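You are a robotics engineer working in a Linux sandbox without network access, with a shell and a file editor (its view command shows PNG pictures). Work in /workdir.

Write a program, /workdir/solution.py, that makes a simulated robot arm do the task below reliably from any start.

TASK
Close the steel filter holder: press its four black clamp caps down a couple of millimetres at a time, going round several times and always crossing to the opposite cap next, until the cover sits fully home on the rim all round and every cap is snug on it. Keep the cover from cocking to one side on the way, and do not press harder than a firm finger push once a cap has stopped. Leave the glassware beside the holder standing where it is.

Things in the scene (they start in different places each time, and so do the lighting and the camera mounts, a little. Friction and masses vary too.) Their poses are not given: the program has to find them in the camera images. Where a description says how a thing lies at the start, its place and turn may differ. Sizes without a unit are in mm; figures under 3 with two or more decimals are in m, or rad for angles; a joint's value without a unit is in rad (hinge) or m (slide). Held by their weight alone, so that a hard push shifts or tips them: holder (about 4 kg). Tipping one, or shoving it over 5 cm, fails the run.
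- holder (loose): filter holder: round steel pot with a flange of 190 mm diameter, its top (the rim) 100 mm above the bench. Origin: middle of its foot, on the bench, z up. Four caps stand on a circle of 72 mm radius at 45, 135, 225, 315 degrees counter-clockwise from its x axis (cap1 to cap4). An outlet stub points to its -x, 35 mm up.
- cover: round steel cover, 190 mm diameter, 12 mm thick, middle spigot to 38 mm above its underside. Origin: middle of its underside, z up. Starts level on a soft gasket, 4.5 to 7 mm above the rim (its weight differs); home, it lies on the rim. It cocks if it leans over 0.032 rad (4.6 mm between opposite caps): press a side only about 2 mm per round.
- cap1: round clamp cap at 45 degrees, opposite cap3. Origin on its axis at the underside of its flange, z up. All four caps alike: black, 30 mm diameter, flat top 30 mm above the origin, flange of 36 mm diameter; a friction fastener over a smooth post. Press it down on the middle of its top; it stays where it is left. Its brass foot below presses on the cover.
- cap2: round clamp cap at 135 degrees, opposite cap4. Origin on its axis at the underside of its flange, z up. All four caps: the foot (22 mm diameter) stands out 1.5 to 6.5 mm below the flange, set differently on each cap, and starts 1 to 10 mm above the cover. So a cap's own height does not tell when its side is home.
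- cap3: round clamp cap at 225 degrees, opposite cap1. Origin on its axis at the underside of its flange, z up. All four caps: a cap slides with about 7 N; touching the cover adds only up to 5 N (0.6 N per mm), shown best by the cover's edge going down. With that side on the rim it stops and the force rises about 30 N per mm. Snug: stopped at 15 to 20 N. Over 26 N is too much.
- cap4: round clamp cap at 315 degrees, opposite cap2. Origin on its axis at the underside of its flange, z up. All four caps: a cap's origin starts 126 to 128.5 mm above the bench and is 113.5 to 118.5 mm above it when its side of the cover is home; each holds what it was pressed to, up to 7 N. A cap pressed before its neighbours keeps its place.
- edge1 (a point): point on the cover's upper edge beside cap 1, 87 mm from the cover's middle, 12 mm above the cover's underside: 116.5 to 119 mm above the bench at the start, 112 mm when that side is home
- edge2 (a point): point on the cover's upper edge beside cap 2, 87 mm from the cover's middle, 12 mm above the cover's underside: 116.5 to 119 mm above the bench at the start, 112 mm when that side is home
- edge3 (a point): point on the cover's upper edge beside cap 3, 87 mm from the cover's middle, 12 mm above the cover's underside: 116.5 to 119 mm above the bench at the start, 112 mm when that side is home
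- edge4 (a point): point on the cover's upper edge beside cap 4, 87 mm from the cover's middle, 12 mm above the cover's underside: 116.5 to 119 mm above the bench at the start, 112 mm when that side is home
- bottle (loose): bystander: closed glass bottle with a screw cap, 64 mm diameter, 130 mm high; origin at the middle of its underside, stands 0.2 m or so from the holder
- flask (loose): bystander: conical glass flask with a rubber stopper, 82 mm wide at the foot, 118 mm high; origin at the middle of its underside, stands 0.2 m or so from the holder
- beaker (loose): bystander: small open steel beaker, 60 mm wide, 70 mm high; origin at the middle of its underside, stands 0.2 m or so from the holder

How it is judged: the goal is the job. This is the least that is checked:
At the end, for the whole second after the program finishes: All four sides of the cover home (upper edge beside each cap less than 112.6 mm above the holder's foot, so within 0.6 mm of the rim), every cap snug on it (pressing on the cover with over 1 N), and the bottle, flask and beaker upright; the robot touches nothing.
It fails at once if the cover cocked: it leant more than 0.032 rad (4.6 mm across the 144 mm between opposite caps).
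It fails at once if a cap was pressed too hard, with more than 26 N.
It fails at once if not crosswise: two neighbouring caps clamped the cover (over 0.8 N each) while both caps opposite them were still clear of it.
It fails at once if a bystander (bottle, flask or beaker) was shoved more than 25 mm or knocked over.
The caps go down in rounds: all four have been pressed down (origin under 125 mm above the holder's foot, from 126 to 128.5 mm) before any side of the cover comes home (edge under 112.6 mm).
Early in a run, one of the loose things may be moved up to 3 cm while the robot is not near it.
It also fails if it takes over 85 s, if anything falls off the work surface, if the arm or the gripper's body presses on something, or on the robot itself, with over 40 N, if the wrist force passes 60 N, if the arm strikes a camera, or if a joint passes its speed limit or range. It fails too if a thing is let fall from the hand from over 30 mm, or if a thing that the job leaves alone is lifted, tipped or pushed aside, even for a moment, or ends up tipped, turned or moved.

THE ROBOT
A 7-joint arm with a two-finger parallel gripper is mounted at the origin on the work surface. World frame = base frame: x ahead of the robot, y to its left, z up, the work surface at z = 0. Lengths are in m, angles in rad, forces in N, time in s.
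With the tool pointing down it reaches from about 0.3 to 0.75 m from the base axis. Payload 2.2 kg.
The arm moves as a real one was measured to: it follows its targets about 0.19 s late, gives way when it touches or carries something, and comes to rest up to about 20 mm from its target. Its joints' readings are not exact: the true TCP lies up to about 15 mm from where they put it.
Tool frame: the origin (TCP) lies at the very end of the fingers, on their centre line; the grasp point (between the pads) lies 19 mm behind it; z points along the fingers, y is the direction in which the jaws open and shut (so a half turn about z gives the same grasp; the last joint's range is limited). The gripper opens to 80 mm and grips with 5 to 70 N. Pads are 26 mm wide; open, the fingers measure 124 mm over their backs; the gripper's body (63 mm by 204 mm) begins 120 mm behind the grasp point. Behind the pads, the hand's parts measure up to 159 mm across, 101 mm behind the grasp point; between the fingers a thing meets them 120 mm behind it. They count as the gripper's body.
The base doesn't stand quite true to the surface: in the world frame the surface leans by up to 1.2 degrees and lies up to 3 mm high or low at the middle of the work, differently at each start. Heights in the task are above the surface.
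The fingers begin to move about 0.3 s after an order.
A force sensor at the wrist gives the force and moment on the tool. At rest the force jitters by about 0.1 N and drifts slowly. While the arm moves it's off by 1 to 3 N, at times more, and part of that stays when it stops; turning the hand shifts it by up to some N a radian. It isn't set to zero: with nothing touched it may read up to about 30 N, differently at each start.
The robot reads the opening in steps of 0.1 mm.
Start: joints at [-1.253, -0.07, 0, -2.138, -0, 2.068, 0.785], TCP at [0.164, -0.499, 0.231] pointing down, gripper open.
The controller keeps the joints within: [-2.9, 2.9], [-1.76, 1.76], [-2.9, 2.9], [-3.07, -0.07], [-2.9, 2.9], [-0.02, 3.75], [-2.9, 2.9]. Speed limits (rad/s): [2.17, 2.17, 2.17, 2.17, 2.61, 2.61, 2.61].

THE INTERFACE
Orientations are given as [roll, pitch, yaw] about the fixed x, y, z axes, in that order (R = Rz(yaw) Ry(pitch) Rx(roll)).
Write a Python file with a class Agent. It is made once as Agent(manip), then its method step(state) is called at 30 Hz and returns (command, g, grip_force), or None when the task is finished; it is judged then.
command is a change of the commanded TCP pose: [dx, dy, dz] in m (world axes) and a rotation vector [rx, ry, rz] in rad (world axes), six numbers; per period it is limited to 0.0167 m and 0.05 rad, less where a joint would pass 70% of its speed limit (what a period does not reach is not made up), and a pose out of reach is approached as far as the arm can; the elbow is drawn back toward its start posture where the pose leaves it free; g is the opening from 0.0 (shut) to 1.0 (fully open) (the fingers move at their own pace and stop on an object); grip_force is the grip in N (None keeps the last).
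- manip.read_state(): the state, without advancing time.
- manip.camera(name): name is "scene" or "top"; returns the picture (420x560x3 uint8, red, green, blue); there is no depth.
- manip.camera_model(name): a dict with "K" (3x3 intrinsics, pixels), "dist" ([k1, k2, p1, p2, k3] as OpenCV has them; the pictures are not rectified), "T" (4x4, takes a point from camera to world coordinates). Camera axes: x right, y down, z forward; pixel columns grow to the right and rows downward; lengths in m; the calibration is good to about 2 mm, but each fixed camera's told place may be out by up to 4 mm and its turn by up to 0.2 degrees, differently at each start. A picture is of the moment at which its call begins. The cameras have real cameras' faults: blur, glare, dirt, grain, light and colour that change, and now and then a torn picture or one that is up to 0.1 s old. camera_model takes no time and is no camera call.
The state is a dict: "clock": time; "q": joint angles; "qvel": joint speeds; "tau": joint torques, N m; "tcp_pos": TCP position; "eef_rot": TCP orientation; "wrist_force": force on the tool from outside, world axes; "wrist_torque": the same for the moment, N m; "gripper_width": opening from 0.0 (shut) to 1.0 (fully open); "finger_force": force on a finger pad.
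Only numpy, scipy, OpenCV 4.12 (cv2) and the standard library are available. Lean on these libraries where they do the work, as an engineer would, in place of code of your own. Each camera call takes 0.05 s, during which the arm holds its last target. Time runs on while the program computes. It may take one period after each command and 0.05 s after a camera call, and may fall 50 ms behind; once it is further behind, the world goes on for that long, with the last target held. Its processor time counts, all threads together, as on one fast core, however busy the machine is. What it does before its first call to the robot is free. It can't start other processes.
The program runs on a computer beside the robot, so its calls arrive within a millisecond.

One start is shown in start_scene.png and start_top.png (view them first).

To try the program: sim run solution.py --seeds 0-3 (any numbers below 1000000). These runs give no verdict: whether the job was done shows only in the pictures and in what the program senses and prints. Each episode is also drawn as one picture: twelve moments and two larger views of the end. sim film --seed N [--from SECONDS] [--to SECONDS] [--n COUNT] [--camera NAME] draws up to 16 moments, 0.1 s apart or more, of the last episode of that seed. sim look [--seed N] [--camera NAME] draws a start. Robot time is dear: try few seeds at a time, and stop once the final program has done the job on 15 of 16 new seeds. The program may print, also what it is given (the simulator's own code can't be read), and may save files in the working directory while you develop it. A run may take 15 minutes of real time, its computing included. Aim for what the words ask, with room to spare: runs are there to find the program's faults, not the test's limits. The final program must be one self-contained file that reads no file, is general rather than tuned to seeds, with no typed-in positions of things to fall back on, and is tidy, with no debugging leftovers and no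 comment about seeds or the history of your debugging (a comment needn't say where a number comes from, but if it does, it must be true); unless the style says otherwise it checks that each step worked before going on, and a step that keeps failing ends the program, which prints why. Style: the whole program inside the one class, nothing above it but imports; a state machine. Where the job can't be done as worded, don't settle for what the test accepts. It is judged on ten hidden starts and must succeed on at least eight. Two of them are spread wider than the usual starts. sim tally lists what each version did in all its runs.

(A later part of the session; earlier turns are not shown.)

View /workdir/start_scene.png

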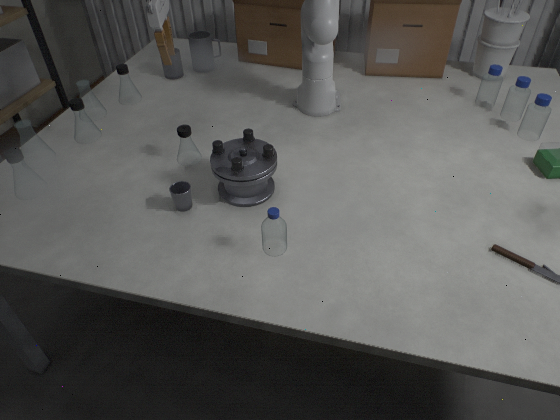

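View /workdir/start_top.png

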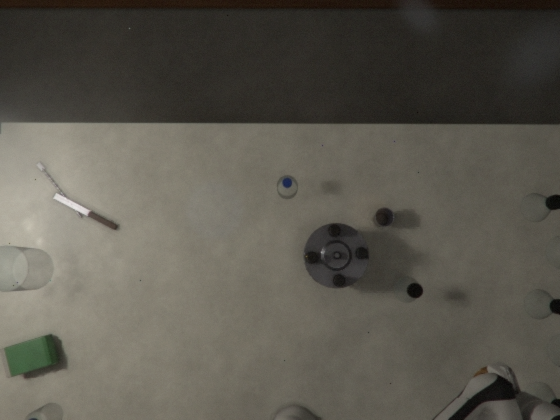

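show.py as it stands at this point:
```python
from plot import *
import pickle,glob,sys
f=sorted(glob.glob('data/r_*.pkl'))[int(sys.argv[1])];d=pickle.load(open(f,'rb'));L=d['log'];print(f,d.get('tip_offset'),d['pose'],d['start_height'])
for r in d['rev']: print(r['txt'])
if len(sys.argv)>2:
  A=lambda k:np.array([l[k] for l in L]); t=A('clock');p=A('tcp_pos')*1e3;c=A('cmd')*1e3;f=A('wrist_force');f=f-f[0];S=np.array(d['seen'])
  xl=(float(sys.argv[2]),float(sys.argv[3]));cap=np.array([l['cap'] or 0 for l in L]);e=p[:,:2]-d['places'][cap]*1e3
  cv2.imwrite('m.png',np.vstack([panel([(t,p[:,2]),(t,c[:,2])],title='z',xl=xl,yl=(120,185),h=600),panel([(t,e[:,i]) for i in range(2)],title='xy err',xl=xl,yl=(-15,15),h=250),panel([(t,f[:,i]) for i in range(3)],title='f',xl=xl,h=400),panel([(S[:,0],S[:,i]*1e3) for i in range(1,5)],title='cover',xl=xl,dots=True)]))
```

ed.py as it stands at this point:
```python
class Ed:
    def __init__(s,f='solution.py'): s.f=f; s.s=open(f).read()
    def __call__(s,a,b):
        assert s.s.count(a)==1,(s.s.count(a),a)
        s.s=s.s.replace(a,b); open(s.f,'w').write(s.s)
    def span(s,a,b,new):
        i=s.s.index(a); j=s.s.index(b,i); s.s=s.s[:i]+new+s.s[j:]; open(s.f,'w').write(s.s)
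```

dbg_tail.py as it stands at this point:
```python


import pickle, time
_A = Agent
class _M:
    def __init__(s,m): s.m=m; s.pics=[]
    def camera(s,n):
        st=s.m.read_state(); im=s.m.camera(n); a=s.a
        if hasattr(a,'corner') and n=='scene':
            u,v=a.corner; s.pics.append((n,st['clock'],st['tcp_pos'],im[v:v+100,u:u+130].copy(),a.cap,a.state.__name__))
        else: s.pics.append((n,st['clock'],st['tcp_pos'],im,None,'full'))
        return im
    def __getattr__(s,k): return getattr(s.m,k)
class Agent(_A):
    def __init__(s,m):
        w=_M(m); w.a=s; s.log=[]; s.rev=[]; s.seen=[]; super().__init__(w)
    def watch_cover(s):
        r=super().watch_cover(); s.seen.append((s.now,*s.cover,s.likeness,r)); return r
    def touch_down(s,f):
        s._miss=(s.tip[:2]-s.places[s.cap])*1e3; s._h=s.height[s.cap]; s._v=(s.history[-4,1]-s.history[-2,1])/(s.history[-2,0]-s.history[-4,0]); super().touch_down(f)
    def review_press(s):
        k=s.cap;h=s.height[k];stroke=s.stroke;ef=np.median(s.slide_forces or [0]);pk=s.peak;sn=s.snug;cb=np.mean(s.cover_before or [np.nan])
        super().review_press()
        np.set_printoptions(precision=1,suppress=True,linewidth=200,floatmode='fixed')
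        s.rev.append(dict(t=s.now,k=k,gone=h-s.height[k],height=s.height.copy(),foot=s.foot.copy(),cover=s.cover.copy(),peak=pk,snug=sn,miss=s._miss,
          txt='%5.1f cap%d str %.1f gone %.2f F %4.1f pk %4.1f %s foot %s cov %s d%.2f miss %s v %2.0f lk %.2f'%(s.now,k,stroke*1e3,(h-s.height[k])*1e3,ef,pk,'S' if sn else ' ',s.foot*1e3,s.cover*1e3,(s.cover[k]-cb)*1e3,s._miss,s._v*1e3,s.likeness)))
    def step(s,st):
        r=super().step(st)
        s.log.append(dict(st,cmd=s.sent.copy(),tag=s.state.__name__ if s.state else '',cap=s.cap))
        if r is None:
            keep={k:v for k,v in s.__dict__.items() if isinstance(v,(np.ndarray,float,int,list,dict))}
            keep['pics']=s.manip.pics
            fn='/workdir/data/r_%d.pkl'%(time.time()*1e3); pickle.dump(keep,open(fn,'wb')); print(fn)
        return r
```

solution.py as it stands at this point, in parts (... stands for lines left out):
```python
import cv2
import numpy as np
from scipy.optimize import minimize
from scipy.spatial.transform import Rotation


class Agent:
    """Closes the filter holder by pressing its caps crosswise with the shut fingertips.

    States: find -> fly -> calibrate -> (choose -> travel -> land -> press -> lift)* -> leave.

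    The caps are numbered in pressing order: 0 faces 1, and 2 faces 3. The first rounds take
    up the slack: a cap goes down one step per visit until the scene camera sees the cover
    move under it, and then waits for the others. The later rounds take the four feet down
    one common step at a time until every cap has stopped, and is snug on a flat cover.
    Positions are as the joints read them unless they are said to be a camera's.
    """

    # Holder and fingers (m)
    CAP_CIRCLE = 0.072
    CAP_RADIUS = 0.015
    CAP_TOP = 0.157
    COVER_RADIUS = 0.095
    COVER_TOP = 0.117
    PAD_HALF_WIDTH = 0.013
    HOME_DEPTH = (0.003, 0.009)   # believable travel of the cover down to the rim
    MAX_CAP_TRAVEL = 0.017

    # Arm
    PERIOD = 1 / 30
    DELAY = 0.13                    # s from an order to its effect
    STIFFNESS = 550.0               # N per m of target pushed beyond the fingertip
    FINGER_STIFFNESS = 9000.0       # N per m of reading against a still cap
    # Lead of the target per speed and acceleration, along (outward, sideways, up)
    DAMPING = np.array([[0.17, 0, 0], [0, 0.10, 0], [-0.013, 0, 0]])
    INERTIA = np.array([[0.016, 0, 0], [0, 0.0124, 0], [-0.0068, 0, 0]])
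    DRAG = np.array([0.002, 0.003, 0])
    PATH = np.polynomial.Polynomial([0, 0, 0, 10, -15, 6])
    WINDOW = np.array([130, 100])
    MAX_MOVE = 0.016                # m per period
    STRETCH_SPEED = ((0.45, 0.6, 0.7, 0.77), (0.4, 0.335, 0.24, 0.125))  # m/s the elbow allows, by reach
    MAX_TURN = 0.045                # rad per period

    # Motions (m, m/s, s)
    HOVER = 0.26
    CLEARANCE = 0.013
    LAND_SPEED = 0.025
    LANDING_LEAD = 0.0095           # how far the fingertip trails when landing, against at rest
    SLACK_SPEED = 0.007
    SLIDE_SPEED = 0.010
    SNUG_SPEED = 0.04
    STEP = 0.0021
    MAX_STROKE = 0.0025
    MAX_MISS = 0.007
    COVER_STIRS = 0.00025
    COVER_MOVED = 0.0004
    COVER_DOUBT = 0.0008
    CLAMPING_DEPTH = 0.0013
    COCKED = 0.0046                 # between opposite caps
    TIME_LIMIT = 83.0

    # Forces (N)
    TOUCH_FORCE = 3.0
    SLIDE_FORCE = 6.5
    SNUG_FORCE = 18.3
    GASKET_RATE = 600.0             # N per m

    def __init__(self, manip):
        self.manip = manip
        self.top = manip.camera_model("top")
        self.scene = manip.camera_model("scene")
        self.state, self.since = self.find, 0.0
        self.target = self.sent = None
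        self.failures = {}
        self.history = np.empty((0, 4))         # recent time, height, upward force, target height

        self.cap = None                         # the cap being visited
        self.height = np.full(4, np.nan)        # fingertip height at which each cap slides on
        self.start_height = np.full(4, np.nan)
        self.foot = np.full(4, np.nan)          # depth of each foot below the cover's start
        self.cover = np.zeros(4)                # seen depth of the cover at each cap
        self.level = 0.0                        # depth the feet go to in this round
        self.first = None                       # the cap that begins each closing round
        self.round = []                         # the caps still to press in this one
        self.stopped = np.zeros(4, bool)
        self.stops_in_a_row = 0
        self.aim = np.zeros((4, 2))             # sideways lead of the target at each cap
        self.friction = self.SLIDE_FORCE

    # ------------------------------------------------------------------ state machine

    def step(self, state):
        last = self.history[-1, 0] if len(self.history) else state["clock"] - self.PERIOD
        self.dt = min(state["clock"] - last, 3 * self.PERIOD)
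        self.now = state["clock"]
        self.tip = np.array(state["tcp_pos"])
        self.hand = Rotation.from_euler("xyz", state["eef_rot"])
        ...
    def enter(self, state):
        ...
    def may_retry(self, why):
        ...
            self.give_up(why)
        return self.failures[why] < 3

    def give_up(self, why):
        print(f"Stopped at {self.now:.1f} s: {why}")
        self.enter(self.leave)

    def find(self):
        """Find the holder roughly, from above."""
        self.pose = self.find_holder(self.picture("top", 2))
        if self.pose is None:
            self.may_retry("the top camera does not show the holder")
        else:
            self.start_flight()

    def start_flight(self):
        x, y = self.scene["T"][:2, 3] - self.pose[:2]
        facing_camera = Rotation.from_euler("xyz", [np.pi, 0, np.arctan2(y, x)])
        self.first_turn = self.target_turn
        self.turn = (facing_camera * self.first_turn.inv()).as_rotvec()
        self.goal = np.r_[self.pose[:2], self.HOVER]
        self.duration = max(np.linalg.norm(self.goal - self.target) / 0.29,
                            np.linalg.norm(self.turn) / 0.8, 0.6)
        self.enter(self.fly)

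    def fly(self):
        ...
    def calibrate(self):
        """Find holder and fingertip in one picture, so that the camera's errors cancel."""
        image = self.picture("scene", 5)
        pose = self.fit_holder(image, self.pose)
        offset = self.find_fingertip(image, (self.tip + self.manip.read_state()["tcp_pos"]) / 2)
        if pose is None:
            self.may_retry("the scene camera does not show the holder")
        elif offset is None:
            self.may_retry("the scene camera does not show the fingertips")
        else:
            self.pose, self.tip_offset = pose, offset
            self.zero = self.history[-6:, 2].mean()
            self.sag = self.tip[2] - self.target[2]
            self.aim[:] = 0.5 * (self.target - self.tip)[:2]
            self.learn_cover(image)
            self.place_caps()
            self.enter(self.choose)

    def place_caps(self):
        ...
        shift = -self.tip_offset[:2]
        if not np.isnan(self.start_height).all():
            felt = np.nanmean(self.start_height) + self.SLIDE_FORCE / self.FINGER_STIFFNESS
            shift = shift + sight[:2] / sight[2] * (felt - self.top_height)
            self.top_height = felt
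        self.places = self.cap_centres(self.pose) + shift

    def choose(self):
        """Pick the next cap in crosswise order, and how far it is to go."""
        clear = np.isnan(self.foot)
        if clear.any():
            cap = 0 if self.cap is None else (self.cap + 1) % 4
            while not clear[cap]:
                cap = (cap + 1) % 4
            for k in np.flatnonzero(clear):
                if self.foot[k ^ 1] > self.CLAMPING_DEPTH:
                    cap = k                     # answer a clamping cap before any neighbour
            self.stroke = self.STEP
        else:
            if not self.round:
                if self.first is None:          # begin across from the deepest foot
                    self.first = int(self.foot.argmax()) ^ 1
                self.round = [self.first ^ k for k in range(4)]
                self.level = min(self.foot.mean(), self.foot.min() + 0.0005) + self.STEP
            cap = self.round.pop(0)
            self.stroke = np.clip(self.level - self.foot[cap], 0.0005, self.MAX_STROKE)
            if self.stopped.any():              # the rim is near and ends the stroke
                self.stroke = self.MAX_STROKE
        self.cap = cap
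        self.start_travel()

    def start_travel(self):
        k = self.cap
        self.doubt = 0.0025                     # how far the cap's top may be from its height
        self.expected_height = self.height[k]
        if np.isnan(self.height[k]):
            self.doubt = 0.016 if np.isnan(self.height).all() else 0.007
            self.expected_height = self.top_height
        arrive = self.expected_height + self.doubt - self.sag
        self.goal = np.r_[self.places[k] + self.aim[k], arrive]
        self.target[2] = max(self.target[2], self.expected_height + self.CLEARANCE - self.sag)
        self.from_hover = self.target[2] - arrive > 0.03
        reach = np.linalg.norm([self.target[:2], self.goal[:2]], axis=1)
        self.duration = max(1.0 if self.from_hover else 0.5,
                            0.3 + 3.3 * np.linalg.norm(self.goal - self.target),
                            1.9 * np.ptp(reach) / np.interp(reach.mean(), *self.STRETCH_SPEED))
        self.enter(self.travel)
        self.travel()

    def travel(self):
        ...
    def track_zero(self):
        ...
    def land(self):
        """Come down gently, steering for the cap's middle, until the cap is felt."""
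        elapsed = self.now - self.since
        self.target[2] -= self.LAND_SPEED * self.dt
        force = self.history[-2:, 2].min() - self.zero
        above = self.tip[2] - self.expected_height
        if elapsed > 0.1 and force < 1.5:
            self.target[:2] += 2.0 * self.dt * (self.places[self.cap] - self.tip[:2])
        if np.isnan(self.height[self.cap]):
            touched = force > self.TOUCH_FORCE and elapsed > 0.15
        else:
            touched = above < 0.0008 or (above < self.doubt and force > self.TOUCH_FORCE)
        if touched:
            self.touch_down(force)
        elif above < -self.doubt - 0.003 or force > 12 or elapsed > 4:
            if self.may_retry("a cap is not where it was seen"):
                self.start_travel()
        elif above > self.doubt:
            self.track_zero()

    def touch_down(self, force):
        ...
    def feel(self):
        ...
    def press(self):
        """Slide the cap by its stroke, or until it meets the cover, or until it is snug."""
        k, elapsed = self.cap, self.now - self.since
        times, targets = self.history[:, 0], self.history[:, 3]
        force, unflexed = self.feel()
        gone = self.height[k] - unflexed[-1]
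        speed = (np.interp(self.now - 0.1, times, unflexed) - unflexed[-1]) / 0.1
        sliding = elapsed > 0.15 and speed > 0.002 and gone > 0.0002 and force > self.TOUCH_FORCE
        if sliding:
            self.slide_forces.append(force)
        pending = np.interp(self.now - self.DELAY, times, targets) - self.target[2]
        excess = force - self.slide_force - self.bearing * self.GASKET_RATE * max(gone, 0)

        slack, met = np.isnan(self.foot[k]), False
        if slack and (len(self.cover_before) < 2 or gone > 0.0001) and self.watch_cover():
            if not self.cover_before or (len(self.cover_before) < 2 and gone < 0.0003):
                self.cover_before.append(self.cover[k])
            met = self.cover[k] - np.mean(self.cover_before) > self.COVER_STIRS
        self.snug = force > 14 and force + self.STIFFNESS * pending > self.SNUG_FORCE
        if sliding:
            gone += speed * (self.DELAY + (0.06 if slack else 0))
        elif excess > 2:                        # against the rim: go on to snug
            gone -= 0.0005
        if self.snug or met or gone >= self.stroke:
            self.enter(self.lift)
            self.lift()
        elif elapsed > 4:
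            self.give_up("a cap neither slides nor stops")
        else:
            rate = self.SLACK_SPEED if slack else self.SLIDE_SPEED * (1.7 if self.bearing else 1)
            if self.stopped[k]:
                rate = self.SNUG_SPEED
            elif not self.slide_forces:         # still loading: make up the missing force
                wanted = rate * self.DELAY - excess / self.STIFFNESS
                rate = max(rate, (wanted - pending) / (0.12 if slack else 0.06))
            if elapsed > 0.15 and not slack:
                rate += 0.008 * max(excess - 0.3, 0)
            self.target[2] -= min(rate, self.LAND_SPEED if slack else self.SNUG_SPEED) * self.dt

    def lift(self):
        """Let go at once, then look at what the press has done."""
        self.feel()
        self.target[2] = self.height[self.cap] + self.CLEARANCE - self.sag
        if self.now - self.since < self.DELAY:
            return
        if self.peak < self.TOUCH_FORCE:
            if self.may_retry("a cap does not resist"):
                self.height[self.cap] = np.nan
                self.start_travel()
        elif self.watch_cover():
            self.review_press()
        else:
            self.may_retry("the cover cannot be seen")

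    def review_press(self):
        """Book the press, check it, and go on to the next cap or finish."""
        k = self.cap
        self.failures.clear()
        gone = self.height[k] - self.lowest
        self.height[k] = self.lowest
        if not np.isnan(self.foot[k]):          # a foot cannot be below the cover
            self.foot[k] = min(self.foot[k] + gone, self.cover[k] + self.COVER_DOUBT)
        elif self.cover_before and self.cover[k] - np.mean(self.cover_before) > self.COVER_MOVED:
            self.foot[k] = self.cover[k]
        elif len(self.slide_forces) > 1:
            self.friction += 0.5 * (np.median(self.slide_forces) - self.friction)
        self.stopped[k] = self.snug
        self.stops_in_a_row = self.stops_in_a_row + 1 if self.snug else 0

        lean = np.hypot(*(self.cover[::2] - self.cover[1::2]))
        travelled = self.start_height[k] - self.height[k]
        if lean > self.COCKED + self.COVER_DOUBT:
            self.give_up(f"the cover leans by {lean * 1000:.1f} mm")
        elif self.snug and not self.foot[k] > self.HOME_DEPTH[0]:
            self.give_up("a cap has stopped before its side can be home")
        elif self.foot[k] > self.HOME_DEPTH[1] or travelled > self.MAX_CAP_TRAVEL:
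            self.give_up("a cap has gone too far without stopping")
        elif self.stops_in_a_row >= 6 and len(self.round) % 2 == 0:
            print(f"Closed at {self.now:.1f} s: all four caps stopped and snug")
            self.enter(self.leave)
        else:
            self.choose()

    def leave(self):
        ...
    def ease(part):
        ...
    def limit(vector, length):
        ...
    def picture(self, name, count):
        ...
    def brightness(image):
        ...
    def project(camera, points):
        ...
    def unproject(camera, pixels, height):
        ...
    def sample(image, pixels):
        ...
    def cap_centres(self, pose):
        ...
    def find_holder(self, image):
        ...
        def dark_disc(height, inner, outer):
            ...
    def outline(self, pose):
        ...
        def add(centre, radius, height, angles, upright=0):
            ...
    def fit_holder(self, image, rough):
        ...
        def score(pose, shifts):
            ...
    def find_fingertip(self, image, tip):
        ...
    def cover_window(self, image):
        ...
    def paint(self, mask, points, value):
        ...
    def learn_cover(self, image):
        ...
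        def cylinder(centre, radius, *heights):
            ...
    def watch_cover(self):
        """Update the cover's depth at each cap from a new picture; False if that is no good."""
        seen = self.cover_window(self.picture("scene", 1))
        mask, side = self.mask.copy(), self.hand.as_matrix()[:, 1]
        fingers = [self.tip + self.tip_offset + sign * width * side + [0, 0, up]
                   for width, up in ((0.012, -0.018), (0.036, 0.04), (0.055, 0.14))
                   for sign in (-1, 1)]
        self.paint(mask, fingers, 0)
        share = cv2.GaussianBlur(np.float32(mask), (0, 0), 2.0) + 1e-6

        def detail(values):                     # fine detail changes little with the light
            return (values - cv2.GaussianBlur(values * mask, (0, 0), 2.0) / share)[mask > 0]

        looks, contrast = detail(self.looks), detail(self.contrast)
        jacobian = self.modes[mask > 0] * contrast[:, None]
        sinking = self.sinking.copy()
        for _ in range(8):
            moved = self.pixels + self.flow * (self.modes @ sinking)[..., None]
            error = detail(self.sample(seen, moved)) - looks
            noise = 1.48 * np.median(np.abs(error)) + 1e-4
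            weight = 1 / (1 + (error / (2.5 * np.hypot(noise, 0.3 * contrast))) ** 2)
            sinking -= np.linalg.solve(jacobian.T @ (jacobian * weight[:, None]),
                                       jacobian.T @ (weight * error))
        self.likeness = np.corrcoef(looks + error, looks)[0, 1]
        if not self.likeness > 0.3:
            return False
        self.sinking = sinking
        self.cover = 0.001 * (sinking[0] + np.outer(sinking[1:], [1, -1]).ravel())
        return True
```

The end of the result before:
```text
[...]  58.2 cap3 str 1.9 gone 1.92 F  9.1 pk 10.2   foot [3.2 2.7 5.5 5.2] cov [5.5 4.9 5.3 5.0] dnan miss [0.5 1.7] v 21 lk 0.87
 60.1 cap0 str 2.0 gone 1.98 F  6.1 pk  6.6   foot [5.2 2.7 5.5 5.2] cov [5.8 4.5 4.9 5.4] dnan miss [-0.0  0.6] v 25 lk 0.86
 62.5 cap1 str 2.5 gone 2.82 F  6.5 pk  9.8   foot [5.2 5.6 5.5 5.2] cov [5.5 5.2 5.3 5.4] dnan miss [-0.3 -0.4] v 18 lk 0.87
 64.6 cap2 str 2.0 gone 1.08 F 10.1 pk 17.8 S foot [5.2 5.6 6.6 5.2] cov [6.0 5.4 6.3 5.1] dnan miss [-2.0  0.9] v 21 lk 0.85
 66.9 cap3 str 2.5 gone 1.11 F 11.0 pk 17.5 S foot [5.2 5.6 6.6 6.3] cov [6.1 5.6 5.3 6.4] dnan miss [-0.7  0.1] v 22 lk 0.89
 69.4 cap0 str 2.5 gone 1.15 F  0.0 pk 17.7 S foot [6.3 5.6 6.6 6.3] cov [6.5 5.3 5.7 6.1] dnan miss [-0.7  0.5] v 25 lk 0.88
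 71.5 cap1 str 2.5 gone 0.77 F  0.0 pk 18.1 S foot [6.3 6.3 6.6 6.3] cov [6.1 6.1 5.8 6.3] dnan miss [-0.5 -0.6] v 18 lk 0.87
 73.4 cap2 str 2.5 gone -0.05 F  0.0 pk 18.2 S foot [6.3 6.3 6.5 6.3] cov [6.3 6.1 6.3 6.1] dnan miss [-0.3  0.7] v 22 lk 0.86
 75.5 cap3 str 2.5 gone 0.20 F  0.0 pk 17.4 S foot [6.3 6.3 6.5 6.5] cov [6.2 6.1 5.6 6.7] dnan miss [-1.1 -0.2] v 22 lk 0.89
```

```bash
cd /workdir; cat > t12.py <<'E'
import pickle,glob,sys,numpy as np,itertools
for f in sorted(glob.glob('data/r_*.pkl'))[-int(sys.argv[1]):]:
    d=pickle.load(open(f,'rb'));L=d['log'];seg=[(k,next(g)['clock']) for k,g in itertools.groupby(L,lambda l:l['tag'])]
    ts=[r['t'] for r in d['rev'] if not np.isnan(r['foot']).any()][0];o={}
    for (k,a),(_,b) in zip(seg,seg[1:]): o.setdefault((k,'A' if a<ts-.1 else 'B'),[]).append(b-a)
    print({k[0]+k[1]:(len(v),round(float(np.mean(v)),2)) for k,v in o.items()})
E
python3 t12.py 3; python3 show.py -3 24 44 > /dev/null
```

View /workdir/m.png

```text
{'flyA': (1, 2.83), 'calibrateA': (1, 0.03), 'chooseA': (1, 0.38), 'travelA': (20, 0.75), 'landA': (20, 0.48), 'pressA': (19, 0.98), 'liftA': (19, 0.18), 'travelB': (14, 0.81), 'landB': (14, 0.48), 'pressB': (14, 0.74), 'liftB': (14, 0.13), 'leaveB': (1, 0.58)}
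{'flyA': (1, 2.83), 'calibrateA': (1, 0.03), 'chooseA': (1, 0.43), 'travelA': (15, 0.74), 'landA': (15, 0.53), 'pressA': (14, 0.93), 'liftA': (14, 0.18), 'travelB': (14, 0.76), 'landB': (14, 0.45), 'pressB': (14, 0.76), 'liftB': (14, 0.13), 'leaveB': (1, 0.58)}
{'flyA': (1, 2.52), 'calibrateA': (1, 0.03), 'chooseA': (1, 0.44), 'travelA': (19, 0.77), 'landA': (19, 0.52), 'pressA': (18, 0.87), 'liftA': (18, 0.18), 'travelB': (14, 0.74), 'landB': (14, 0.46), 'pressB': (14, 0.73), 'liftB': (14, 0.13), 'leaveB': (1, 0.58)}
```

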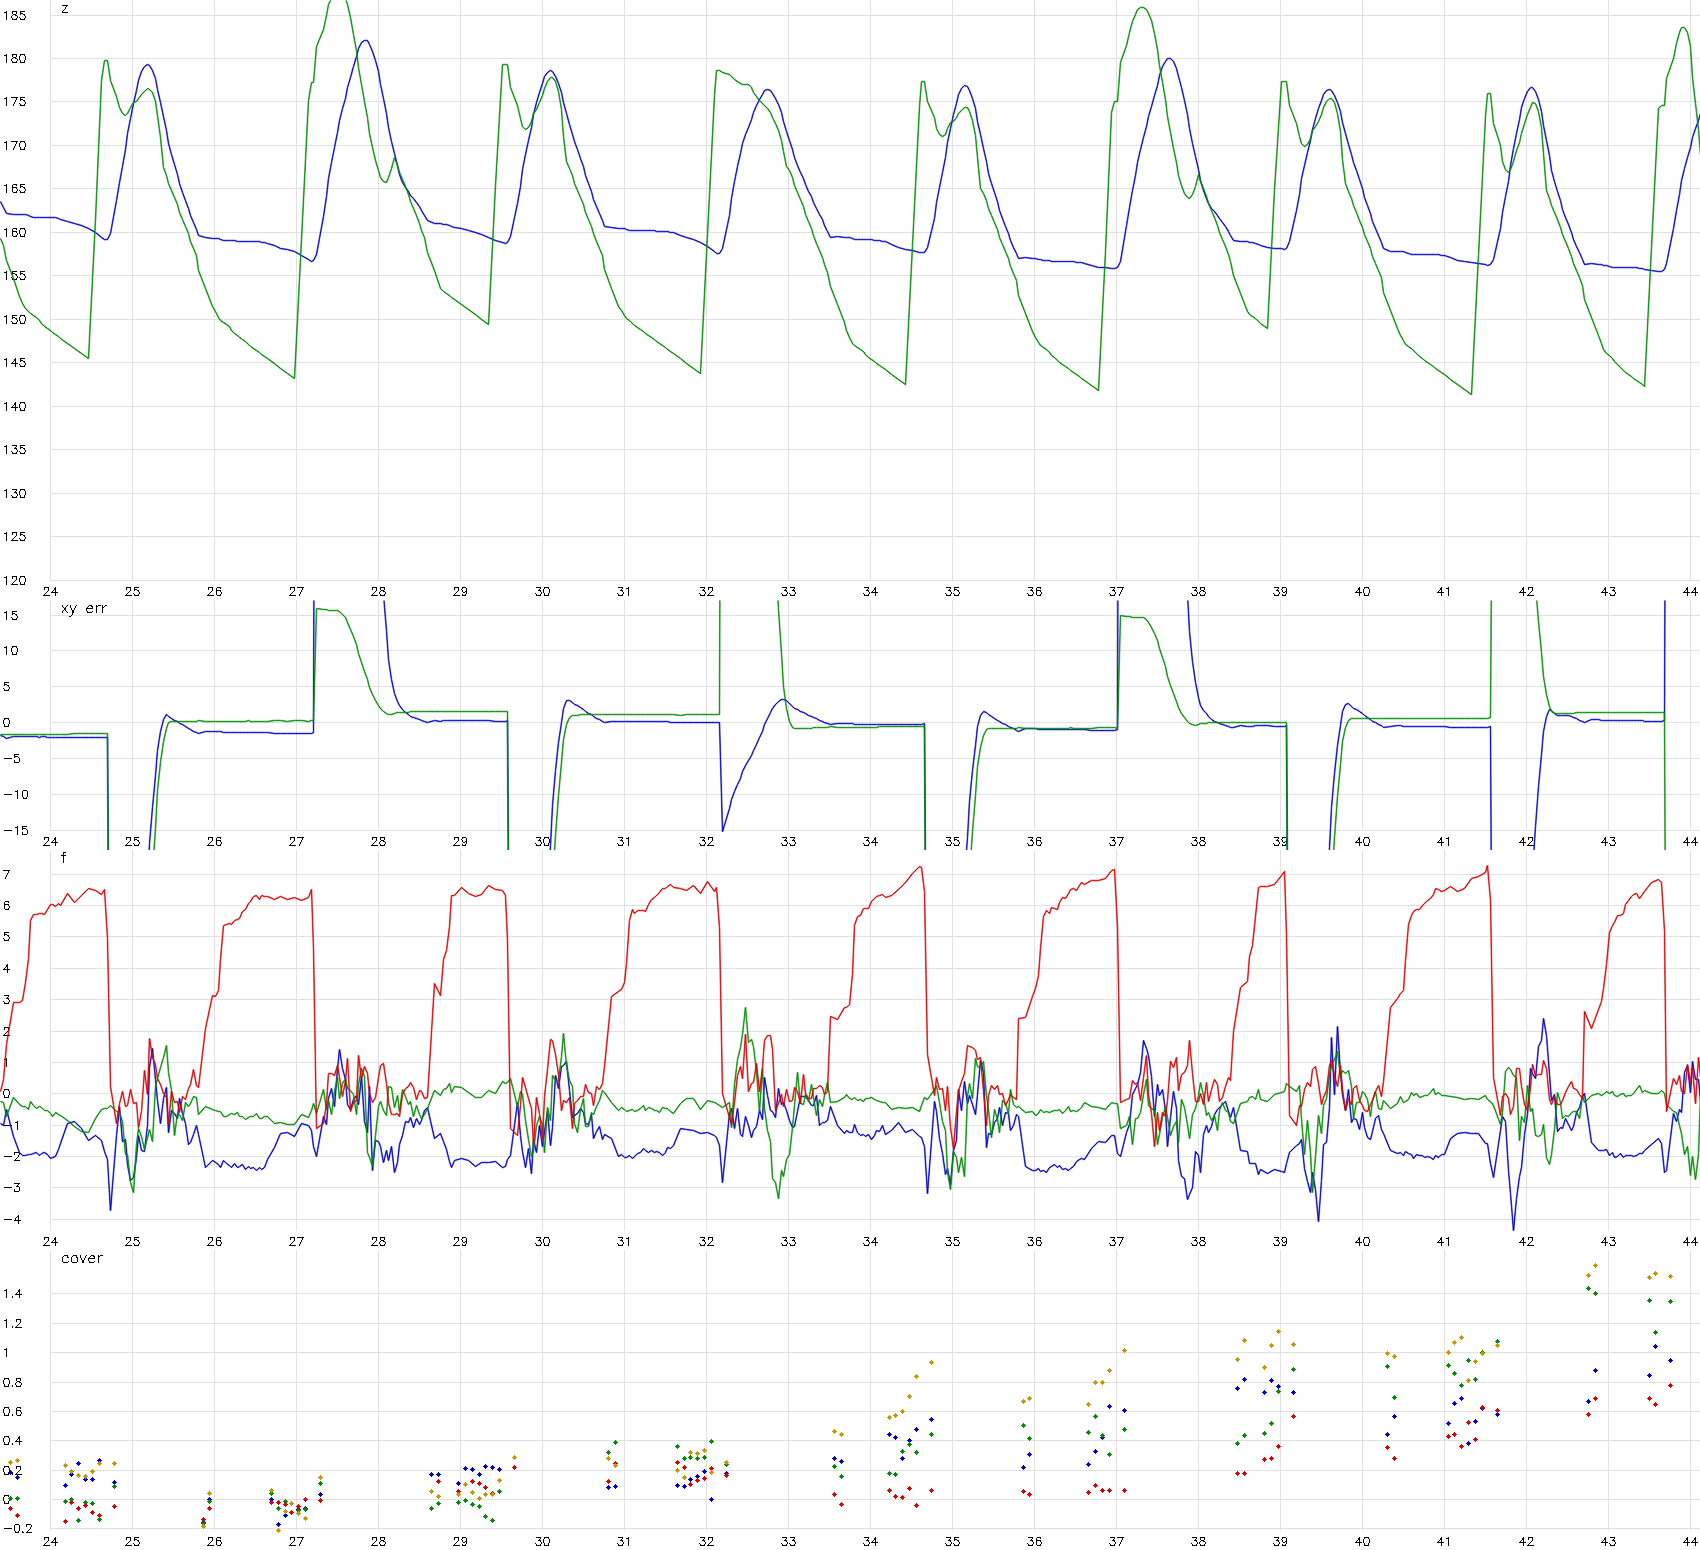

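```bash
cd /workdir; cp solution.py v3.py; python3 - <<'E'
from ed import Ed
r=Ed()
r.span("import cv2","    # ------------------------------------------------------------------ state machine",'''import cv2
import numpy as np
from scipy.optimize import minimize
from scipy.spatial.transform import Rotation


class Agent:
    """Closes the filter holder by pressing its caps crosswise with the shut fingertips.

    States: find -> fly -> calibrate -> (travel -> land -> press -> lift)* -> leave.

    The caps are numbered so that 0 faces 1 and 2 faces 3: k ^ 1 is the cap opposite k.
    The first rounds take up the slack: a cap goes down one step per visit until the scene
    camera sees the cover move under it, and then waits for the others. The closing rounds
    take all four feet down one common step at a time, until every cap has stopped and has
    been snugged with the cover lying flat. Units are m, s, N and rad.
    """

    # Holder and fingers
    CAP_CIRCLE = 0.072
    CAP_RADIUS = 0.015
    CAP_TOP = 0.157
    COVER_RADIUS = 0.095
    COVER_TOP = 0.117
    PAD_HALF_WIDTH = 0.013
    COCKED = 0.0046                 # lean between opposite caps
    HOME_DEPTH = (0.003, 0.009)     # believable travel of the cover down to the rim
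    MAX_CAP_TRAVEL = 0.017
    GASKET_RATE = 600.0             # force on a bearing cap per depth of the cover

    # Arm
    PERIOD = 1 / 30
    DELAY = 0.13                    # from an order to its effect
    STIFFNESS = 550.0               # force per travel of the target beyond a held fingertip
    FINGER_STIFFNESS = 9000.0       # force per travel that the joints read against a still cap
    LANDING_LEAD = 0.0095           # how much more the fingertip trails landing than hovering
    MAX_MOVE = 0.016                # per period
    MAX_TURN = 0.045                # per period
    STRETCH_SPEED = ((0.45, 0.6, 0.7, 0.77), (0.4, 0.335, 0.24, 0.125))  # reach, elbow's limit
    # Lead that the target needs for a speed and an acceleration, in (outward, sideways, up)
    DAMPING = np.array([[0.17, 0, 0], [0, 0.10, 0], [-0.013, 0, 0]])
    INERTIA = np.array([[0.016, 0, 0], [0, 0.0124, 0], [-0.0068, 0, 0]])
    DRAG = np.array([0.002, 0.003, 0])

    # Motions
    PATH = np.polynomial.Polynomial([0, 0, 0, 10, -15, 6])      # minimum jerk
    HOVER = 0.26
    CLEARANCE = 0.013
    LAND_SPEED = 0.025
    SLACK_SPEED = 0.0085
    SLIDE_SPEED = 0.010
    SNUG_SPEED = 0.04
    STEP = 0.0021
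    MAX_STROKE = 0.0025
    MAX_MISS = 0.007                # of the fingertips from a cap's middle
    TIME_LIMIT = 83.0

    # Forces
    TOUCH_FORCE = 3.0
    SLIDE_FORCE = 6.5
    SNUG_FORCE = 18.3

    # Watching the cover
    WINDOW = np.array([130, 100])   # pixels
    COVER_MOVED = 0.0003            # least motion under a cap that counts as contact
    COVER_DOUBT = 0.0008            # error allowed for in a seen depth
    CLAMPING_DEPTH = 0.0013         # a foot this deep is about to clamp the cover

    def __init__(self, manip):
        self.manip = manip
        self.top = manip.camera_model("top")
        self.scene = manip.camera_model("scene")
        self.state, self.since = self.find, 0.0
        self.target = self.sent = None
        self.failures = {}
        self.history = np.empty((0, 4))         # recent time, height, upward force, target height

        self.cap = None                         # the cap being visited
        self.aim = np.zeros((4, 2))             # sideways lead of the target at each cap
        self.friction = self.SLIDE_FORCE
        self.height = np.full(4, np.nan)        # fingertip height at which each cap slides on
        self.start_height = np.full(4, np.nan)
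        self.cover = np.zeros(4)                # seen depth of the cover at each cap
        self.foot = np.full(4, np.nan)          # depth of each foot, nan until it meets the cover
        self.first = None                       # the cap that begins each closing round
        self.round = []                         # the caps still to press in this one
        self.level = 0.0                        # the depth they go to
        self.stopped = np.zeros(4, bool)
        self.stops_in_a_row = 0

''')
r('''    def find(self):''','''    def look_again(self, why):
        """Find the holder afresh while the cover is untouched, else make a new landing."""
        if not self.may_retry(why):
            return
        if np.isnan(self.foot).all():
            self.target[2] = self.top_height + 2 * self.CLEARANCE - self.sag
            self.height[:] = self.start_height[:] = np.nan
            self.start_flight()
        else:
            self.start_travel()

    def find(self):''')
r("np.linalg.norm(self.turn) / 0.8, 0.6)","np.linalg.norm(self.turn) / 0.8, 1.0)")
r("""        image = self.picture("scene", 5)
""","""        image = self.picture("scene", 5)
""")
r("""            self.aim[:] = 0.5 * (self.target - self.tip)[:2]
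""","""            self.aim[:] = 0.8 * (self.target - self.tip)[:2]
""")
r("            self.enter(self.choose)\n","            self.cap = None\n            self.choose_cap()\n")
r("    def choose(self):","    def choose_cap(self):")
r("            self.choose()\n","            self.choose_cap()\n")
r("""            if self.stopped.any():              # the rim is near and ends the stroke
                self.stroke = self.MAX_STROKE
""","""            if self.stopped.any() or self.level > 0.0062:
                self.stroke = self.MAX_STROKE   # the rim is near and ends the stroke
""")
r("self.doubt = 0.016 if","self.doubt = 0.019 if")
r("""            if self.may_retry("a cap is not where it was seen"):
                self.start_travel()
""","""            self.look_again("a cap is not where it was seen")
""")
r("""        if slack and (len(self.cover_before) < 2 or gone > 0.0001) and self.watch_cover():
            if not self.cover_before or (len(self.cover_before) < 2 and gone < 0.0003):
                self.cover_before.append(self.cover[k])
            met = self.cover[k] - np.mean(self.cover_before) > self.COVER_STIRS
""","""        if slack and (len(self.cover_before) < 2 or gone > 0.0001):
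            if self.watch_cover():
                if not self.cover_before or (len(self.cover_before) < 2 and gone < 0.0003):
                    self.cover_before.append(self.cover[k])
                met = self.cover_moved() > self.COVER_MOVED
            elif not self.cover_before and elapsed > 0.05:
                return self.look_again("the cover is not where it was seen")
""")
r("wanted = rate * self.DELAY - excess / self.STIFFNESS","wanted = rate * self.DELAY + (0.3 - excess) / self.STIFFNESS")
r("gone += speed * (self.DELAY + (0.06 if slack else 0))","gone += speed * (self.DELAY + (0.08 if slack else 0.01))")
r.span("        if self.peak < self.TOUCH_FORCE:","        self.stopped[k] = self.snug",'''        if self.peak < 0.65 * self.friction:
            self.look_again("a cap does not resist")
        elif self.watch_cover():
            self.failures.clear()
            self.book_press()
            self.check_press()
        else:
            self.may_retry("the cover cannot be seen")

    def cover_moved(self):
        """How far the cover has gone down at this cap during the press."""
        return self.cover[self.cap] - np.mean(self.cover_before or self.cover[self.cap])

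    def book_press(self):
        """Update the cap's height and the depth of its foot."""
        k = self.cap
        gone = self.height[k] - self.lowest
        self.height[k] = self.lowest
        if np.isnan(self.foot[k]):
            moved = self.cover_moved()
            if 0.5 < moved / self.COVER_MOVED < 1.7 and self.watch_cover():
                moved = (moved + self.cover_moved()) / 2
            if moved > self.COVER_MOVED:
                self.foot[k] = self.cover[k]
            elif len(self.slide_forces) > 1:
                self.friction += 0.3 * (np.median(self.slide_forces) - self.friction)
        elif self.cover[k] < min(self.foot[k] + gone - 0.0015, self.CLAMPING_DEPTH):
            self.foot[k], self.first, self.round = np.nan, None, []     # it was clear after all
        else:                                   # a foot cannot be below the cover
            self.foot[k] = min(self.foot[k] + gone, self.cover[k] + self.COVER_DOUBT)
''')
r("""        self.stops_in_a_row = self.stops_in_a_row + 1 if self.snug else 0

""",'''        self.stops_in_a_row = self.stops_in_a_row + 1 if self.snug else 0

    def check_press(self):
        """Go on, stop, or finish: two opposite stops lay the cover flat, four more snug it."""
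        k = self.cap
''')
r("""        self.likeness = np.corrcoef(looks + error, looks)[0, 1]
        if not self.likeness > 0.3:
""","""        self.likeness = np.corrcoef(looks + error, looks)[0, 1]
        if not self.likeness > 0.4:
""")
r=Ed('dbg_tail.py')
r("def review_press(s):","def book_press(s):");r("super().review_press()","super().book_press()")
E
cat > probe_tail.py <<'E'


_B=Agent
class Agent(_B):
    gen=None
    def leave(s):
        if s.gen is None: s.gen=s.probe()
        try: next(s.gen)
        except StopIteration: s.state=None
    def go(s,p,T):
        p0=s.target.copy()
        for i in range(int(T*30)+1): s.target=p0+s.ease(i/T/30)*(p-p0); yield
    def probe(s):
        k=s.cap; f=lambda:s._st['wrist_force']
        v=s.scene['T'][:2,3]-s.places[k]; v=np.r_[v/np.linalg.norm(v),0]
        c=np.r_[s.places[k]+s.aim[k],s.height[k]]
        yield from s.go(c+[0,0,.02],.3)
        for sg in (1,-1):
            yield from s.go(c+sg*.04*v+[0,0,.02],.5)
            yield from s.go(c+sg*.04*v+[0,0,-.007],.6)
            for _ in range(12): yield
            f0=f().copy()
            while (f()-f0)@v*sg<2.5 and (s.target-c)@v*sg>.005: s.target=s.target-sg*v*.0006; yield
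            print('side',sg,(s.tip[:2]-s.places[k])@v[:2]*1e3,(s.tip[2]-s.height[k])*1e3,s.now)
            yield from s.go(c+sg*.036*v+[0,0,.025],.5)
    def step(s,st):
        s._st=st; return super().step(st)
E
cat solution.py dbg_tail.py probe_tail.py > probe3.py; sim run probe3.py --seeds 2-3 | grep -v drawn; python3 show.py -2; python3 show.py -1
```

```text
seed 2: ran (64.13 s, 0.11 s of it while the program computed)
  peaks (forces smoothed over 0.04 s; joint_speed as a share of its limit): {'wrist_N': 18.19, 'joint_speed': 0.59}
  printed:
    Stopped at 55.5 s: the cover leans by 6.1 mm
    side 1 26.085168376839853 -11.774515565465771 59.0583
    side -1 -28.368501268140285 -7.663092850810655 62.2917
    /workdir/data/r_1799223694036.pkl
seed 3: ran (78.23 s, 0.24 s of it while the program computed)
  peaks (forces smoothed over 0.04 s; joint_speed as a share of its limit): {'wrist_N': 18.78, 'joint_speed': 0.54}
  printed:
    Closed at 69.7 s: all four caps stopped and snug
    side 1 26.582087306725647 -11.325083292648225 72.8917
    side -1 -27.970483196792905 -7.142344132555046 76.3917
    /workdir/data/r_1799223722279.pkl
2 run
data/r_1799223694036.pkl [ 0.00013304  0.00751677 -0.00441341] [ 0.59402136 -0.07815426  0.21720888] [0.16001647 0.15962755 0.16069198 0.16007593]
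  6.2 cap0 str 2.1 gone 2.42 F  6.7 pk  6.7   foot [nan nan nan nan] cov [0.0 0.1 0.0 0.1] d-0.01 miss [-1.0 -1.6] v 16 lk 0.99
  8.3 cap1 str 2.1 gone 2.34 F  6.6 pk  6.8   foot [nan nan nan nan] cov [0.0 0.1 0.1 0.0] d0.03 miss [ 2.8 -0.7] v 13 lk 0.98
 10.7 cap2 str 2.1 gone 2.78 F  6.4 pk  6.6   foot [nan nan nan nan] cov [-0.0  0.1  0.1 -0.0] d0.06 miss [-2.9  0.5] v 12 lk 0.98
 13.0 cap3 str 2.1 gone 2.31 F  6.3 pk  6.4   foot [nan nan nan nan] cov [ 0.1  0.1 -0.0  0.2] d0.08 miss [-1.3  0.5] v  0 lk 0.98
 15.2 cap0 str 2.1 gone 2.33 F  6.2 pk  6.5   foot [nan nan nan nan] cov [ 0.0  0.1 -0.0  0.1] d0.00 miss [4.8 1.7] v 27 lk 0.98
 17.0 cap1 str 2.1 gone 1.46 F  5.9 pk  5.9   foot [nan nan nan nan] cov [-0.0  0.3  0.2  0.1] d0.25 miss [-1.5  1.1] v 11 lk 0.97
 19.3 cap2 str 2.1 gone 2.23 F  6.5 pk  6.6   foot [nan nan nan nan] cov [-0.0  0.2  0.1  0.0] d0.05 miss [-0.6 -1.5] v 24 lk 0.97
 21.6 cap3 str 2.1 gone 2.25 F  6.3 pk  6.5   foot [nan nan nan nan] cov [0.1 0.2 0.1 0.2] d-0.00 miss [-1.9 -0.3] v 21 lk 0.97
 23.8 cap0 str 2.1 gone 1.13 F  6.8 pk  7.2   foot [0.6 nan nan nan] cov [0.6 0.3 0.4 0.5] d0.56 miss [0.7 1.0] v 23 lk 0.89
 25.7 cap1 str 2.1 gone 0.81 F  6.2 pk  7.1   foot [0.6 1.0 nan nan] cov [0.5 1.0 0.8 0.8] d0.68 miss [-0.3  1.7] v 14 lk 0.90
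 27.9 cap2 str 2.1 gone 1.55 F  6.6 pk  7.2   foot [0.6 1.0 1.4 nan] cov [0.6 1.0 1.4 0.2] d0.68 miss [-1.0  0.4] v 23 lk 0.90
 30.4 cap3 str 2.1 gone 1.31 F  6.8 pk  7.6   foot [0.6 1.0 1.4 1.3] cov [1.0 1.4 1.1 1.3] d0.95 miss [-1.0 -1.0] v 21 lk 0.89
 32.1 cap3 str 1.9 gone 1.75 F  8.1 pk  8.4   foot [0.6 1.0 1.4 3.0] cov [2.0 2.3 1.0 3.3] dnan miss [0.4 0.0] v 25 lk 0.88
 34.0 cap2 str 1.8 gone 1.83 F  8.5 pk  9.0   foot [0.6 1.0 3.2 3.0] cov [3.0 3.2 3.4 2.8] dnan miss [0.4 1.9] v 20 lk 0.91
 35.9 cap1 str 2.1 gone 2.01 F  6.1 pk  6.7   foot [0.6 3.0 3.2 3.0] cov [3.0 3.3 3.5 2.9] dnan miss [-3.9  0.8] v 19 lk 0.91
 38.1 cap0 str 2.5 gone 2.42 F  6.6 pk  7.4   foot [3.0 3.0 3.2 3.0] cov [3.4 3.0 3.3 3.2] dnan miss [-0.1 -1.8] v 25 lk 0.87
 39.9 cap3 str 2.1 gone 2.20 F  9.5 pk 10.7   foot [3.0 3.0 3.2 5.2] cov [4.2 3.9 3.0 5.2] dnan miss [0.5 0.1] v 19 lk 0.86
 41.9 cap2 str 2.0 gone 2.30 F 10.2 pk 10.8   foot [3.0 3.0 5.5 5.2] cov [5.5 5.3 5.8 5.0] dnan miss [ 0.9 -0.6] v 20 lk 0.70
 43.8 cap1 str 2.1 gone 1.88 F  6.5 pk  6.6   foot [3.0 4.9 5.5 5.2] cov [5.7 5.2 5.7 5.1] dnan miss [-0.9  0.4] v 18 lk 0.70
 45.9 cap0 str 2.2 gone 2.09 F  6.3 pk  6.3   foot [5.1 4.9 5.5 5.2] cov [6.2 4.8 5.5 5.5] dnan miss [-1.3  0.2] v 25 lk 0.52
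 48.0 cap3 str 2.5 gone 2.06 F 12.4 pk 17.4 S foot [5.1 4.9 5.5 7.3] cov [7.7 5.8 5.1 8.4] dnan miss [-0.9  0.1] v 17 lk 0.69
 50.2 cap2 str 2.5 gone 1.51 F 13.2 pk 17.2 S foot [5.1 4.9 6.3 7.3] cov [9.2 5.4 5.5 9.1] dnan miss [-0.4  0.0] v 19 lk 0.69
 52.7 cap1 str 2.5 gone 2.72 F  6.4 pk 17.6 S foot [5.1 7.1 6.3 7.3] cov [8.7 6.3 5.8 9.2] dnan miss [-0.4 -0.1] v 19 lk 0.63
 55.5 cap0 str 2.5 gone 1.76 F  6.6 pk 17.1 S foot [6.8 7.1 6.3 7.3] cov [ 9.9  7.6  5.9 11.6] dnan miss [-0.4  0.4] v 25 lk 0.51
data/r_1799223722279.pkl [ 0.00061233  0.00437954 -0.00283709] [ 0.60113701 -0.02461275  0.89068755] [0.16113022 0.15751988 0.15788164 0.16099598]
  6.4 cap0 str 2.1 gone 2.53 F  6.3 pk  6.6   foot [nan nan nan nan] cov [-0.0 -0.0 -0.1  0.0] d0.00 miss [-0.7 -1.9] v 21 lk 0.97
  8.6 cap1 str 2.1 gone 1.85 F  6.4 pk  6.4   foot [nan nan nan nan] cov [-0.0  0.1  0.0  0.0] d0.06 miss [ 0.7 -0.5] v 16 lk 0.99
 10.8 cap2 str 2.1 gone 1.89 F  6.2 pk  6.3   foot [nan nan nan nan] cov [ 0.0  0.0  0.1 -0.0] d0.04 miss [-2.7  0.4] v  3 lk 0.98
 13.2 cap3 str 2.1 gone 2.35 F  6.1 pk  6.2   foot [nan nan nan nan] cov [-0.0 -0.0 -0.1  0.0] d0.05 miss [-1.7  0.1] v  1 lk 0.98
 16.0 cap0 str 2.1 gone 2.23 F  6.2 pk  6.4   foot [nan nan nan nan] cov [-0.1 -0.1 -0.1 -0.1] d-0.05 miss [-2.4  0.4] v 18 lk 0.98
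 18.1 cap1 str 2.1 gone 2.04 F  6.2 pk  6.3   foot [nan nan nan nan] cov [ 0.0  0.0 -0.0  0.1] d-0.01 miss [-3.4 -0.4] v 13 lk 0.97
 20.1 cap2 str 2.1 gone 2.05 F  6.3 pk  6.6   foot [nan nan nan nan] cov [ 0.0  0.1  0.2 -0.1] d0.08 miss [-1.2 -2.1] v 18 lk 0.97
 22.6 cap3 str 2.1 gone 2.70 F  6.3 pk  6.6   foot [nan nan nan nan] cov [0.0 0.1 0.1 0.0] d0.05 miss [-1.7 -0.9] v 22 lk 0.97
 24.6 cap0 str 2.1 gone 2.18 F  6.3 pk  6.5   foot [nan nan nan nan] cov [-0.0  0.0  0.1 -0.0] d-0.02 miss [0.8 0.8] v 19 lk 0.96
 26.5 cap1 str 2.1 gone 1.69 F  6.1 pk  6.1   foot [nan nan nan nan] cov [ 0.0  0.1  0.2 -0.0] d-0.01 miss [-0.3  1.5] v 16 lk 0.96
 28.4 cap2 str 2.1 gone 1.04 F  6.5 pk  6.7   foot [nan nan 0.9 nan] cov [ 0.1  0.4  0.9 -0.4] d0.74 miss [-2.1 -0.1] v 18 lk 0.94
 30.9 cap3 str 2.1 gone 2.60 F  6.4 pk  6.8   foot [nan nan 0.9 nan] cov [ 0.1  0.7  0.7 -0.0] d0.22 miss [-1.0 -0.8] v 24 lk 0.94
 32.8 cap0 str 2.1 gone 1.87 F  6.2 pk  6.4   foot [nan nan 0.9 nan] cov [-0.0  0.4  0.5 -0.1] d0.00 miss [-0.5 -0.3] v 19 lk 0.95
 34.7 cap1 str 2.1 gone 1.74 F  6.1 pk  6.2   foot [nan nan 0.9 nan] cov [ 0.1  0.6  0.8 -0.0] d0.03 miss [0.0 0.4] v 17 lk 0.94
 36.9 cap3 str 2.1 gone 1.03 F  6.5 pk  6.9   foot [nan nan 0.9 0.5] cov [0.2 1.0 0.7 0.5] d0.59 miss [-1.4 -2.0] v 27 lk 0.91
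 39.0 cap0 str 2.1 gone 1.90 F  6.1 pk  6.6   foot [0.6 nan 0.9 0.5] cov [0.6 0.7 0.9 0.5] d0.39 miss [-0.9  1.7] v 19 lk 0.91
 41.1 cap1 str 2.1 gone 1.40 F  6.8 pk  7.7   foot [0.6 1.7 0.9 0.5] cov [0.6 1.7 1.3 1.0] d0.99 miss [-0.1  0.5] v 17 lk 0.91
 43.2 cap0 str 2.4 gone 2.48 F  7.8 pk  8.7   foot [3.1 1.7 0.9 0.5] cov [3.9 1.8 2.9 2.8] dnan miss [-4.2 -1.5] v 23 lk 0.86
 45.0 cap1 str 1.3 gone 1.32 F  8.2 pk  8.8   foot [3.1 3.0 0.9 0.5] cov [3.8 2.9 3.3 3.4] dnan miss [1.1 0.3] v 19 lk 0.85
 46.9 cap2 str 2.1 gone 1.96 F  6.0 pk  6.3   foot [3.1 3.0 2.9 0.5] cov [3.8 3.0 3.4 3.3] dnan miss [-0.9  1.2] v 20 lk 0.86
 49.0 cap3 str 2.5 gone 2.40 F  6.3 pk  6.5   foot [3.1 3.0 2.9 2.9] cov [3.8 3.1 3.2 3.8] dnan miss [0.6 1.5] v 24 lk 0.83
 50.9 cap0 str 2.0 gone 1.66 F 10.0 pk 11.5   foot [4.8 3.0 2.9 2.9] cov [5.6 2.8 3.6 4.8] dnan miss [ 0.4 -1.0] v 22 lk 0.78
 52.9 cap1 str 2.1 gone 2.13 F  9.6 pk 10.8   foot [4.8 5.2 2.9 2.9] cov [6.2 4.9 4.8 6.3] dnan miss [-2.4 -0.8] v 15 lk 0.77
 54.8 cap2 str 2.2 gone 1.98 F  6.6 pk  6.8   foot [4.8 5.2 4.9 2.9] cov [6.2 4.8 4.8 6.2] dnan miss [-2.2  0.1] v 18 lk 0.77
 56.9 cap3 str 2.1 gone 1.86 F  6.2 pk  7.0   foot [4.8 5.2 4.9 4.8] cov [6.0 5.9 4.4 7.6] dnan miss [0.0 0.8] v 25 lk 0.74
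 59.0 cap0 str 2.5 gone 0.66 F  0.0 pk 17.2 S foot [5.4 5.2 4.9 4.8] cov [7.1 4.4 3.9 7.5] dnan miss [-0.2  0.6] v 20 lk 0.77
 61.1 cap1 str 2.5 gone 1.01 F  0.0 pk 17.3 S foot [5.4 6.2 4.9 4.8] cov [6.8 5.5 5.3 7.1] dnan miss [-0.2 -0.4] v 16 lk 0.75
 63.4 cap2 str 2.5 gone 1.32 F  0.0 pk 18.1 S foot [5.4 6.2 6.2 4.8] cov [6.3 5.4 5.8 5.9] dnan miss [-2.1  0.0] v 18 lk 0.77
 65.8 cap3 str 2.5 gone 0.89 F  0.0 pk 17.0 S foot [5.4 6.2 6.2 5.7] cov [6.2 6.6 4.8 8.0] dnan miss [-0.5 -0.2] v 24 lk 0.75
 67.7 cap0 str 2.5 gone 0.08 F  0.0 pk 17.0 S foot [5.5 6.2 6.2 5.7] cov [7.2 5.0 4.4 7.8] dnan miss [-0.1  0.3] v 15 lk 0.77
 69.7 cap1 str 2.5 gone 0.09 F  0.0 pk 16.8 S foot [5.5 6.3 6.2 5.7] cov [6.8 5.9 5.5 7.2] dnan miss [-0.3  0.2] v 15 lk 0.77
```

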